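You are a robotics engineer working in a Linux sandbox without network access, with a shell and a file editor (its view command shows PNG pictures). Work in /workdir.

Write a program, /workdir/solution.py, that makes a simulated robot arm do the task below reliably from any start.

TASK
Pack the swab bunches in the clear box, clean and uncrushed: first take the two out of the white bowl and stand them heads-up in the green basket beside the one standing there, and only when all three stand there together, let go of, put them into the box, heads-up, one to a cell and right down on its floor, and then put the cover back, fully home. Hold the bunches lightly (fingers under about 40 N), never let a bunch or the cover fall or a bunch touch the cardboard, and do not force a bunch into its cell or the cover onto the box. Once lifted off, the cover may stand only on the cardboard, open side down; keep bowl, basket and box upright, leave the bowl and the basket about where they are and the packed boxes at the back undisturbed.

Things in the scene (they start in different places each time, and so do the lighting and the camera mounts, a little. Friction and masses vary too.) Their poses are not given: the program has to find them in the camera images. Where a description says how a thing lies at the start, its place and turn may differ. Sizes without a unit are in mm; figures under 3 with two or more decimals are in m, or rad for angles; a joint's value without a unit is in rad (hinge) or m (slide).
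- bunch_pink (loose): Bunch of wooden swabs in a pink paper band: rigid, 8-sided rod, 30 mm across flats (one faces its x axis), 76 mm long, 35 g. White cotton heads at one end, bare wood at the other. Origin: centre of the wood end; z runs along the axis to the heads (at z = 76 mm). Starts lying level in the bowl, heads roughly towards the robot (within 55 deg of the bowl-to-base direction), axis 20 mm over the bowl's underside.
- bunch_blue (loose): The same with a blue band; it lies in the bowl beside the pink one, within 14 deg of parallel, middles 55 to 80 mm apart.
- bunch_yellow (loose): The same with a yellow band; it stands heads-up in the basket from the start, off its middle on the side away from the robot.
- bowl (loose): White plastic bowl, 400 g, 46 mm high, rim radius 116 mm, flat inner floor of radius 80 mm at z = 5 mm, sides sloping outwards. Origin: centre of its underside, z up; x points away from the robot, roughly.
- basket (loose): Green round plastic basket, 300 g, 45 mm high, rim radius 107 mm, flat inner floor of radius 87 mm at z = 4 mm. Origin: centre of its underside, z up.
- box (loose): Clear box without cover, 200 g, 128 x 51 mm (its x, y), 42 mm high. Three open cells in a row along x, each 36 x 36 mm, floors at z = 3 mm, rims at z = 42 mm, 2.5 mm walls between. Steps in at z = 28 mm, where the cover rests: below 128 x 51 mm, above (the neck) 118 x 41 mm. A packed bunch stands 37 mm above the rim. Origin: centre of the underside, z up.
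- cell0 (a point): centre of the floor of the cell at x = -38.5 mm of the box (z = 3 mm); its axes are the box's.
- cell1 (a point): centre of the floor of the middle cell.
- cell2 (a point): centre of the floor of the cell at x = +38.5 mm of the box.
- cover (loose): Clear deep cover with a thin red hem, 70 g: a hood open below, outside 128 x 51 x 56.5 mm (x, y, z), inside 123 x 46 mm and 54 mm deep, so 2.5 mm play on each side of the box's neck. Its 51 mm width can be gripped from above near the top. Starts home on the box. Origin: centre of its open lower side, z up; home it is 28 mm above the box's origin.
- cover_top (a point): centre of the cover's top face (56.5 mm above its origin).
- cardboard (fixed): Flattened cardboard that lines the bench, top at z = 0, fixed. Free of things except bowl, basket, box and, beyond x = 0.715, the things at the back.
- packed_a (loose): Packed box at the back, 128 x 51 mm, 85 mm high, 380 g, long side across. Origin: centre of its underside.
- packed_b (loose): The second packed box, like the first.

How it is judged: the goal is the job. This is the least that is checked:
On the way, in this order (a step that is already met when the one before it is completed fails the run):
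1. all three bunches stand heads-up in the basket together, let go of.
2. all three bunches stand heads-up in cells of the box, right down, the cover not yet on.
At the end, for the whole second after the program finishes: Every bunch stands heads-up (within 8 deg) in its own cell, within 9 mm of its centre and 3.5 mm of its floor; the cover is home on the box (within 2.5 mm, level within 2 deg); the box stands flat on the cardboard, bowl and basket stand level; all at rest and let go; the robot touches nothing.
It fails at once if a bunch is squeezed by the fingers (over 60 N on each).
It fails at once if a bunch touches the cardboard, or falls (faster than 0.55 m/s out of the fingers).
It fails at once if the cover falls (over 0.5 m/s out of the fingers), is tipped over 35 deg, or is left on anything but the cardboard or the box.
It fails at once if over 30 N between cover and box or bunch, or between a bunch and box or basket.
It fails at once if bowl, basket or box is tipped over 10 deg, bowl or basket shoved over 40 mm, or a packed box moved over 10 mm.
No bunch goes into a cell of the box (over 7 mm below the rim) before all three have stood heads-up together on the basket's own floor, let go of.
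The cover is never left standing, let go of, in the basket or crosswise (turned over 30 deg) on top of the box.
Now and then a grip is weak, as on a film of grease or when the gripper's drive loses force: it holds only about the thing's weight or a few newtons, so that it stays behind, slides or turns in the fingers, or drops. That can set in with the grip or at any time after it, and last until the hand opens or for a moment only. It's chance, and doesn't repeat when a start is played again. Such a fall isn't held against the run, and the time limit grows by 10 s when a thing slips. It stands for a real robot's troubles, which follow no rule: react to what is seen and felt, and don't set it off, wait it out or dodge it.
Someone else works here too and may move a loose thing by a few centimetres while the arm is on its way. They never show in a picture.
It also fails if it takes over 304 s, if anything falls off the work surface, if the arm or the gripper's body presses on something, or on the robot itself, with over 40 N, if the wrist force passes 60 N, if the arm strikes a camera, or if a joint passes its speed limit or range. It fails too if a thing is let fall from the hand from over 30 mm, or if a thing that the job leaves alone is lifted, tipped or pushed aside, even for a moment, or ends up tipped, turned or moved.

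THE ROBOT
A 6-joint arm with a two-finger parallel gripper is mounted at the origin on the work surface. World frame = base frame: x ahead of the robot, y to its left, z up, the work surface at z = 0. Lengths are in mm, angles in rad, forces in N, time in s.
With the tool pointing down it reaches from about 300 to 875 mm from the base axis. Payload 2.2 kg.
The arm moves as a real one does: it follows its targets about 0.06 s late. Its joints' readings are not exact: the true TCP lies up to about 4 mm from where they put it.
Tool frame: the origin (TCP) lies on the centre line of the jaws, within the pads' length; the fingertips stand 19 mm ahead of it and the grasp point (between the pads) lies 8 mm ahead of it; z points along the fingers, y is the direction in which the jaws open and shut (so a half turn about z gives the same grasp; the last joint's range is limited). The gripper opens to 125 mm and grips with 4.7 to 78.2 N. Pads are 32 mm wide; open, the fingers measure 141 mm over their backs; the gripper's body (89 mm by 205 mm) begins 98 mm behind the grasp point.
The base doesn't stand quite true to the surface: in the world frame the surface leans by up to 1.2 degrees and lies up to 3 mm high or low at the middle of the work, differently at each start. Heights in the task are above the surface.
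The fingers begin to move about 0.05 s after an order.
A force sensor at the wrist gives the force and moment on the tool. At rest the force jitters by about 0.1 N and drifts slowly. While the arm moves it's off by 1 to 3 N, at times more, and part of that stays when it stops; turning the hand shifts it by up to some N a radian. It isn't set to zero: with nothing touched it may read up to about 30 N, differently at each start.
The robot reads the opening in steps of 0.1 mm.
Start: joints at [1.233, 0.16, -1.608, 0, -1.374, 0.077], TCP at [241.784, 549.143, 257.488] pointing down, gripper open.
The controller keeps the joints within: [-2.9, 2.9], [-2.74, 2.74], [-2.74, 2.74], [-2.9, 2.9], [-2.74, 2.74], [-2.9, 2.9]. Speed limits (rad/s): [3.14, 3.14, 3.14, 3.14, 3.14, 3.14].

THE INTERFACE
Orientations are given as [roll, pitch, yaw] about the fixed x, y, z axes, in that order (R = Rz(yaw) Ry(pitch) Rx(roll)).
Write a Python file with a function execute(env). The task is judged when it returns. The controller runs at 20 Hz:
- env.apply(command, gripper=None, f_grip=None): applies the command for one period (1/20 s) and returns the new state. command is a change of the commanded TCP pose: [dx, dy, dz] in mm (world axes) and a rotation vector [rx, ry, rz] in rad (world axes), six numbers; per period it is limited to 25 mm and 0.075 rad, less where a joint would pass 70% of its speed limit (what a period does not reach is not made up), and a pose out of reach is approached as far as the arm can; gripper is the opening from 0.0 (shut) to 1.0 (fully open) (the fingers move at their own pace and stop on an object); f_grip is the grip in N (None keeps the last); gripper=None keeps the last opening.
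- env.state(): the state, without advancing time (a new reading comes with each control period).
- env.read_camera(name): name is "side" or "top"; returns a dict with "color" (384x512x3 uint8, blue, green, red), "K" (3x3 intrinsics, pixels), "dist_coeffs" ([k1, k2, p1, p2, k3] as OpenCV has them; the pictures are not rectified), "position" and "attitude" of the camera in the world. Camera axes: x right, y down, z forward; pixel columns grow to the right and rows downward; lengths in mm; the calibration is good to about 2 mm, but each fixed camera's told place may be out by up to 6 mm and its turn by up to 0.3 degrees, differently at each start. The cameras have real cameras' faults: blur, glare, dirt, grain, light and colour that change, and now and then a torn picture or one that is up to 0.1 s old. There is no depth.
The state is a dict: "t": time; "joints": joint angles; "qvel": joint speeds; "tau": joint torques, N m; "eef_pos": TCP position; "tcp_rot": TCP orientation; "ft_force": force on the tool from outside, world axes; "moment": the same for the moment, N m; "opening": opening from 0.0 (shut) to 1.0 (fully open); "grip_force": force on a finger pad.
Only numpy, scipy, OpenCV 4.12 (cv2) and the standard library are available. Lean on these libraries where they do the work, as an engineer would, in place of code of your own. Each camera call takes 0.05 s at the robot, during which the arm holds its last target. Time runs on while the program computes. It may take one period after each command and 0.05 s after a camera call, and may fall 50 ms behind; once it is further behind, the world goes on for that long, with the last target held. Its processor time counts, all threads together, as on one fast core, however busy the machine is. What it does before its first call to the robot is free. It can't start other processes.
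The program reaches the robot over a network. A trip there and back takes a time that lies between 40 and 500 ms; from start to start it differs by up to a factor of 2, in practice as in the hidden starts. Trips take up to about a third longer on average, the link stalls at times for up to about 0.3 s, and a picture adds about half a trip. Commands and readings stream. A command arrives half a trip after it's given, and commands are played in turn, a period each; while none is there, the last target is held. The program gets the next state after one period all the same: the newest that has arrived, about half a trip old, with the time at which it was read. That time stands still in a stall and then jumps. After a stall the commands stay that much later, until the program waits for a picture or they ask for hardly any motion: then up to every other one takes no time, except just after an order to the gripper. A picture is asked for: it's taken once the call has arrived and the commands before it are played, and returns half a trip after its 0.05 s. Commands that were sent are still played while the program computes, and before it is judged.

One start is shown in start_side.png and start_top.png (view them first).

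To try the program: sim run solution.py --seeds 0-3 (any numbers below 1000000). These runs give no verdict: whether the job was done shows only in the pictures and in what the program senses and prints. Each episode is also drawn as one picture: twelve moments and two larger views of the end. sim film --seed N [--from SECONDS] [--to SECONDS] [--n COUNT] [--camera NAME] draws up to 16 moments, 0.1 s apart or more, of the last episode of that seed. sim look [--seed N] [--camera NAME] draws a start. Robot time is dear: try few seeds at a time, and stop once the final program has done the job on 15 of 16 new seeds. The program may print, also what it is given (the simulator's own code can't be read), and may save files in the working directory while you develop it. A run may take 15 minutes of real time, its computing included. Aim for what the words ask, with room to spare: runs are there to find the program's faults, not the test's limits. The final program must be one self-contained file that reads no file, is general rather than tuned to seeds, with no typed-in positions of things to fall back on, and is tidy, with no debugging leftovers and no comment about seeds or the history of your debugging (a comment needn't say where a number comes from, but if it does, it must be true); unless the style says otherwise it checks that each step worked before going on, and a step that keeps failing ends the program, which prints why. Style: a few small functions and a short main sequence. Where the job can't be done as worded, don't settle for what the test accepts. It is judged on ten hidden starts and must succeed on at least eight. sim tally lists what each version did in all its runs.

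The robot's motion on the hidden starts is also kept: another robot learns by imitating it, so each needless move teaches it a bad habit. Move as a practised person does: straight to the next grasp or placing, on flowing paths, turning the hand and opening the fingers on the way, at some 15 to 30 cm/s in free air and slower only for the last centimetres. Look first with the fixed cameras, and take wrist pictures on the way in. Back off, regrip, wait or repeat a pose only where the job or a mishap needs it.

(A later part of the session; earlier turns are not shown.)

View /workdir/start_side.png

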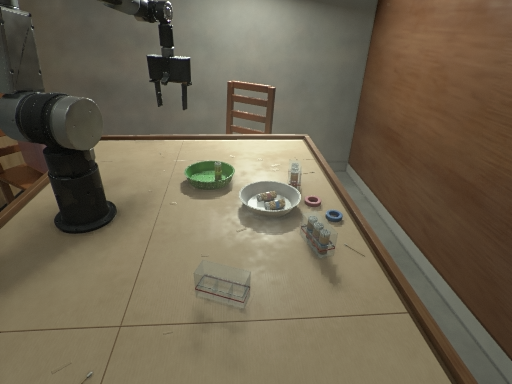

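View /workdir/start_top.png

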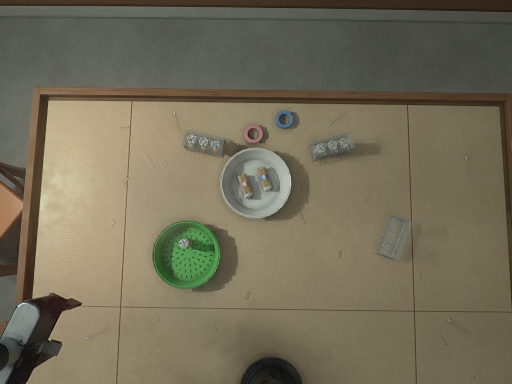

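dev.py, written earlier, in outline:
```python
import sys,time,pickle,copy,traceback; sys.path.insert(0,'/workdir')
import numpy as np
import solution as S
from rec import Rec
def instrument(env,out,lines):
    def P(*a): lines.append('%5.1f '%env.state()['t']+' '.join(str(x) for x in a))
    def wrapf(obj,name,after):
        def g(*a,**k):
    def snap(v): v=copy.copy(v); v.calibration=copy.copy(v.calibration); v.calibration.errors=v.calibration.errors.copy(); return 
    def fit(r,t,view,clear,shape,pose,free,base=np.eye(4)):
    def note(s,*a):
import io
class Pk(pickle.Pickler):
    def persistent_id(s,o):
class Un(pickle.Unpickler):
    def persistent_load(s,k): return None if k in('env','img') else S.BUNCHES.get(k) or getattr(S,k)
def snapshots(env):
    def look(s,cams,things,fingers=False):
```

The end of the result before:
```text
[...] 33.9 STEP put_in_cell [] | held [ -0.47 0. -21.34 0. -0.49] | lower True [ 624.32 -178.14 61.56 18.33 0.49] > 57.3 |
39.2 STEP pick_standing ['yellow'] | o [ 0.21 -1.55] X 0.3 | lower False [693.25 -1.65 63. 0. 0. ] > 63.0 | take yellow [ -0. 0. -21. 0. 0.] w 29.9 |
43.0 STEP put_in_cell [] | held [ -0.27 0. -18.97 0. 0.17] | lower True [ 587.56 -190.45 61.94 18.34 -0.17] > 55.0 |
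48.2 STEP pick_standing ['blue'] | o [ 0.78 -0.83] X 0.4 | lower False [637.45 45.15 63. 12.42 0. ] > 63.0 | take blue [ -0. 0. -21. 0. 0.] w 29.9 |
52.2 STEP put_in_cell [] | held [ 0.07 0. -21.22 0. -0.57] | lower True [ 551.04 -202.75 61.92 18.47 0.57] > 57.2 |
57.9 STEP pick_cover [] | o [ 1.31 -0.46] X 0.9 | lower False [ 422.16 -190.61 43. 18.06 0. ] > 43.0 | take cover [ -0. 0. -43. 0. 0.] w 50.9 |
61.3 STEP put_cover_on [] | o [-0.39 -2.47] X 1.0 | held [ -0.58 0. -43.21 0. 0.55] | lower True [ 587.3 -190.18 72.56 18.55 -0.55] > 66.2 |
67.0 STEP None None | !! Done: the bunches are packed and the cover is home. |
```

```bash
cd /workdir; cat > snap.py <<'E'
import dev,pickle,io,numpy as np,solution as S
np.set_printoptions(suppress=True,linewidth=220,precision=1)
S.Scene.note=lambda *a:None
class Env:
    def __init__(s,pics): s.p=list(pics); s.s=s.p[0][2]
    def apply(s,*a): return s.s
    def state(s): return s.s
    def read_camera(s,n): p=s.p.pop(0); assert p[0]==n; s.s=p[2]; return p[1]
def looks(seed):
    _,log,pics=pickle.load(open(f'runs/s{seed}.pkl','rb'))
    for b,k in pickle.load(open(f'runs/s{seed}.snap','rb')):
        def make(b=b,k=k):
            sc,cams,things,fingers=dev.Un(io.BytesIO(b)).load(); sc.robot.env=Env(pics[k:k+len(cams)]); return sc,cams,things,fingers
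        yield pics[k][2]['t'],make
def views(sc,cams):
    V=[sc.robot.picture(c) for c in cams]
    if sc.held: sc.held.put(S.compose(sc.robot.pose(),sc.in_hand))
    return V
def colours(v,clear,shape,pose):
    o=v.project(S.moved(S.placed(pose),shape.points));px=np.dstack(np.meshgrid(*map(np.arange,np.floor(o.min(0))-5,o.max(0)+6))).astype('float32')
    import cv2;c=cv2.remap(clear,px,None,0);im=S.detail(cv2.remap(v.image,px,None,0),c,4).reshape(-1,3);L=S.detail(v.draw(shape,S.placed(pose),px),c,4).reshape(len(im),-1)
    return np.linalg.solve(L.T@L+.3*np.eye(L.shape[1]),L.T@im)
E
cat > t8.py <<'E'
from snap import *
C={}
for s in range(6,11):
  for t,make in looks(s):
    sc,cams,things,f=make();V=views(sc,cams)
    for v in V:
      for th in sc.things:
        if th.shape is S.PACKED_BOX or t<3: continue
        th.merge();clear=sc.clear_for(v,th)
        if v.share_in(clear,th.solid())<(.2 if th is sc.held else .6):continue
        where='held' if th is sc.held else getattr(sc.support(th.pose)[0],'name','') if th in sc.bunches else dev.NAMES[id(th.shape)]
        C.setdefault((v.name,th.name,where),[]).append(colours(v,clear,th.shape,th.pose))
for k in sorted(C): print(k,len(C[k]),' | '.join(str(x.round().astype(int)) for x in np.median(C[k],0)),' sd',np.std(C[k],0).mean(1).round())
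E
OMP_NUM_THREADS=1 python3 t8.py; grep -B1 'check side box' runs/s{6,7,8,9,10}.txt | grep -v check | grep -v '^--' | cut -c1-120 | head -0;  for s in 4 6 7 8 9 10; do grep -A2 ' vis ' runs/s$s.txt | awk '/ vis /{v=$3" "$5" "$7} /check/{print $3,$4,v,$5}' ; done | sort | awk '{k=$1" "$2; if(k!=p)printf "\n%s: ",k; p=k; printf "%s/%s/%s%s ",$3,$4,($5==$4?"=":$5),($6=="True"?"":"!")}'
```

```text
('side', 'basket', 'BASKET') 39 [-15   6 -38] | [-54 -46 -65]  sd [29. 33.]
('side', 'blue', 'basket') 15 [-13 -24  -3] | [  7 -24 -18] | [16  3 10]  sd [14.  8. 23.]
('side', 'blue', 'bowl') 15 [-37 -21 -12] | [ -1 -28 -35] | [ -7  -9 -10]  sd [20. 26. 25.]
('side', 'blue', 'box') 19 [-48 -48 -47] | [-29 -45 -58] | [ -4 -13 -17]  sd [14. 16. 21.]
('side', 'blue', 'held') 10 [-50 -47 -41] | [-49 -64 -71] | [0 0 0]  sd [32. 33. 17.]
('side', 'bowl', 'BOWL') 55 [41 29 18] | [-26 -25 -26]  sd [24. 18.]
('side', 'box', 'CLOSED_BOX') 31 [-70 -77 -60] | [-16 -18 -19] | [6 3 1] | [5 3 1] | [ 4 -1 -9] | [ -5 -10 -18] | [ 6  1 -3] | [11  5  4] | [ 2  0 -2] | [ -6  -9 -12]  sd [22.  6.  5.  9.  8.  6.  5.  9.  5.  5.]
('side', 'box', 'OPEN_BOX') 32 [  1  -8 -17] | [ -5  -9 -16] | [ -7 -13 -19] | [10  5 -1] | [-3 -5 -6] | [ -8 -11 -16]  sd [9. 7. 6. 8. 8. 6.]
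('side', 'cover', 'COVER') 42 [ -86 -101  -93] | [-5 -6 -8] | [-1 -3 -6] | [7 5 0]  sd [39.  6.  8.  9.]
('side', 'cover', 'held') 5 [-63 -77 -25] | [-7 -7 -5] | [  1  -5 -10] | [28 23 24]  sd [25. 15. 14. 10.]
('side', 'pink', 'basket') 23 [-24 -33 -17] | [ -5 -23   4] | [43 18 35]  sd [15. 27. 17.]
('side', 'pink', 'bowl') 5 [-16  -9  -3] | [ 9  0 23] | [ 0 -3 -4]  sd [16. 13. 11.]
('side', 'pink', 'box') 33 [-41 -40 -36] | [-27 -35 -26] | [  7  -1 -10]  sd [19. 20. 25.]
('side', 'pink', 'held') 9 [-24 -37 -18] | [-24 -37 -26] | [0 0 0]  sd [37. 31. 32.]
('side', 'yellow', 'basket') 35 [-28 -39 -13] | [-15 -11   8] | [27  6 17]  sd [10. 11. 15.]
('side', 'yellow', 'box') 25 [-41 -41 -34] | [-27 -21 -21] | [14  6 -2]  sd [17. 16. 24.]
('side', 'yellow', 'held') 7 [-31 -22 -14] | [-32 -17 -12] | [0 0 0]  sd [43. 44.  0.]
('top', 'basket', 'BASKET') 45 [-21  14 -46] | [0 0 0]  sd [7. 0.]
('top', 'blue', 'basket') 14 [ -1 -27  -6] | [  6 -10  -3] | [83 48 83]  sd [31. 12.  6.]
('top', 'blue', 'bowl') 16 [-36 -13   7] | [ 27   3 -13] | [11 10 10]  sd [11. 12. 23.]
('top', 'blue', 'box') 2 [-17 -20 -18] | [20  3 -4] | [45 32 23]  sd [4. 5. 3.]
('top', 'blue', 'held') 6 [ -6 -37   1] | [ -6 -20 -10] | [67 36 64]  sd [24. 16. 34.]
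('top', 'bowl', 'BOWL') 51 [78 65 50] | [0 0 0]  sd [13.  0.]
('top', 'box', 'CLOSED_BOX') 18 [-40 -45 -24] | [ 8 -1 -9] | [ 3  0 -5] | [17 10  2] | [26 21 11] | [  3  -6 -12] | [-11 -17 -27] | [12  8  3] | [-5 -7 -8] | [ 1 -2 -6]  sd [10.  6.  2.  3.  4.  8.  9.  3.  2.  3.]
('top', 'box', 'OPEN_BOX') 21 [13  4 -9] | [  4  -3 -11] | [ 7 -1 -7] | [12  6 -1] | [ 4  1 -2] | [ 6  0 -6]  sd [ 8.  8.  6.  4.  3. 10.]
('top', 'cover', 'COVER') 18 [-37 -48 -26] | [  3  -7 -18] | [ 5 -1 -8] | [ 9  4 -1]  sd [12.  6.  3.  3.]
('top', 'pink', 'basket') 18 [-27 -41  -8] | [11 -9 25] | [75 27 76]  sd [30. 15. 25.]
('top', 'pink', 'bowl') 5 [-27  -5  13] | [17 11 36] | [6 7 8]  sd [16. 17. 24.]
('top', 'pink', 'box') 9 [-3 -2 13] | [-21 -23   1] | [32 22 14]  sd [13.  7.  8.]
('top', 'pink', 'held') 5 [-13  -4   2] | [1 0 3] | [52 11 53]  sd [26. 14. 24.]
('top', 'yellow', 'basket') 32 [ -3 -26  30] | [12  8 28] | [70 22 71]  sd [30. 18. 17.]
('top', 'yellow', 'box') 5 [-21  -6   4] | [-16  12  20] | [36 27 21]  sd [ 7. 14. 17.]

side basket: 0.62/39.4/= 0.69/42.6/= 0.72/24.1/= 0.72/24.8/= 0.72/40.9/= 0.75/41.2/= 0.78/43.6/= 0.81/30.8/= 0.84/28.4/= 0.84/42.1/= 0.88/44.1/= 0.88/47.6/= 
side blue: 0.93/21.3/= 0.95/29.3/= 0.95/29.6/= 0.98/24.7/= 1.00/28.9/= 1.00/31.1/= 
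side box: 0.42/13.2/= 0.44/20.4/= 0.46/13.9/= 0.46/15.4/= 0.46/20.2/= 0.46/21.5/= 0.63/16.2/= 0.65/27.7/= 0.67/17.8/= 0.67/19.8/= 0.67/23.7/= 0.67/25.0/= 0.67/28.1/= 0.77/0.2/3.0! 0.77/17.8/= 0.79/25.4/= 0.79/27.9/= 0.79/29.0/= 0.79/31.3/= 0.79/31.4/= 0.79/34.5/= 0.92/40.1/= 0.92/48.9/= 0.99/39.2/= 0.99/50.4/= 1.00/26.1/= 1.00/27.7/= 1.00/28.9/= 1.00/35.8/= 1.00/39.4/= 1.00/39.6/= 1.00/41.9/= 1.00/46.0/= 1.00/48.2/= 
side cover: 0.75/30.4/= 0.96/33.3/= 1.00/29.8/= 1.00/30.1/= 1.00/30.5/= 1.00/31.9/= 1.00/32.0/= 1.00/33.8/= 1.00/34.7/= 1.00/35.0/= 1.00/35.2/= 1.00/35.4/= 1.00/37.4/= 1.00/38.2/= 1.00/40.2/= 1.00/40.2/= 1.00/40.3/= 1.00/40.9/= 1.00/41.2/= 1.00/42.2/= 1.00/44.1/= 
side pink: 0.93/21.9/= 0.93/26.7/= 0.95/10.4/16.1! 0.95/10.7/14.0 0.95/11.1/15.9! 0.95/22.5/= 0.95/9.0/15.7! 0.95/9.5/16.6! 1.00/21.5/= 1.00/28.6/= 
side yellow: 0.93/24.9/= 0.93/27.0/= 0.95/29.9/= 0.95/32.1/= 0.98/29.9/= 1.00/33.0/= 
top basket: 0.44/25.2/= 0.59/28.7/= 0.69/32.9/= 0.72/30.9/= 0.75/33.2/= 0.78/42.8/= 0.84/36.4/= 0.88/44.8/= 0.88/45.6/= 0.91/37.3/= 0.91/38.0/= 0.91/42.7/= 
top blue: 0.88/23.6/= 0.88/24.4/= 0.90/22.3/= 0.93/24.6/= 0.95/25.0/= 1.00/12.9/18.3! 1.00/14.1/= 1.00/14.2/= 1.00/15.4/= 1.00/15.9/= 1.00/15.9/= 1.00/16.1/= 1.00/16.7/= 1.00/17.2/= 1.00/17.3/= 1.00/17.4/= 1.00/17.6/= 1.00/17.8/= 1.00/17.8/= 1.00/17.9/= 1.00/18.6/= 1.00/18.9/= 1.00/18.9/= 1.00/19.1/= 1.00/19.1/= 1.00/19.1/= 1.00/19.7/= 1.00/22.0/= 1.00/22.1/= 1.00/23.5/= 1.00/24.5/24.8 
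top box: 0.67/7.4/8.2 0.71/20.2/= 0.77/10.3/= 0.77/20.7/= 0.77/22.0/= 0.79/19.0/= 0.83/26.9/= 0.87/24.6/= 0.87/29.0/= 0.88/26.7/= 0.94/17.2/= 0.94/24.0/= 0.94/27.8/= 0.96/30.9/= 1.00/14.8/= 1.00/20.4/= 1.00/21.6/= 1.00/28.0/= 
top cover: 0.50/18.0/= 0.50/18.3/= 0.50/18.3/= 0.75/21.2/= 1.00/35.2/= 1.00/35.6/= 1.00/35.8/= 1.00/36.0/= 1.00/36.1/= 1.00/36.4/= 1.00/42.0/= 1.00/42.1/= 1.00/45.5/= 1.00/45.9/= 1.00/46.8/= 1.00/47.4/= 1.00/47.4/= 
top pink: 0.65/17.2/= 0.82/25.6/= 0.88/16.0/= 0.88/23.0/= 0.90/24.6/= 0.93/23.6/= 0.93/24.2/= 0.95/25.2/= 0.98/15.9/= 1.00/11.5/21.6! 1.00/11.8/= 1.00/12.7/21.8! 1.00/14.1/= 1.00/15.3/= 1.00/15.4/= 1.00/15.9/= 1.00/16.1/= 1.00/16.3/= 1.00/17.5/= 1.00/17.7/= 1.00/18.1/= 1.00/19.2/= 1.00/19.3/= 1.00/19.3/= 1.00/19.5/= 1.00/19.6/= 1.00/19.9/= 1.00/19.9/= 1.00/19.9/= 1.00/20.0/= 1.00/20.1/= 1.00/20.2/= 1.00/20.3/= 1.00/20.8/= 1.00/20.8/= 1.00/20.9/= 1.00/21.0/= 1.00/21.6/= 1.00/21.9/= 1.00/22.3/= 1.00/22.3/= 1.00/22.4/= 
top yellow: 0.88/10.8/= 0.95/17.5/= 1.00/13.0/= 1.00/15.4/= 1.00/17.3/= 1.00/17.8/= 1.00/17.9/= 1.00/18.0/= 1.00/18.1/= 1.00/18.3/= 1.00/18.5/= 1.00/18.7/= 1.00/18.8/= 1.00/18.9/= 1.00/18.9/= 1.00/19.0/= 1.00/19.0/= 1.00/19.1/= 1.00/19.2/= 1.00/19.6/= 1.00/19.7/= 1.00/19.7/= 1.00/19.7/= 1.00/19.7/= 1.00/19.8/= 1.00/19.8/= 1.00/20.0/= 1.00/20.1/= 1.00/20.1/= 1.00/20.3/= 1.00/20.3/= 1.00/20.4/= 1.00/20.6/= 1.00/20.6/= 1.00/20.7/= 1.00/20.8/= 1.00/20.8/= 1.00/20.8/= 1.00/20.9/= 1.00/21.1/= 1.00/21.3/= 1.00/21.4/= 1.00/21.4/= 1.00/21.5/= 1.00/21.5/=
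```

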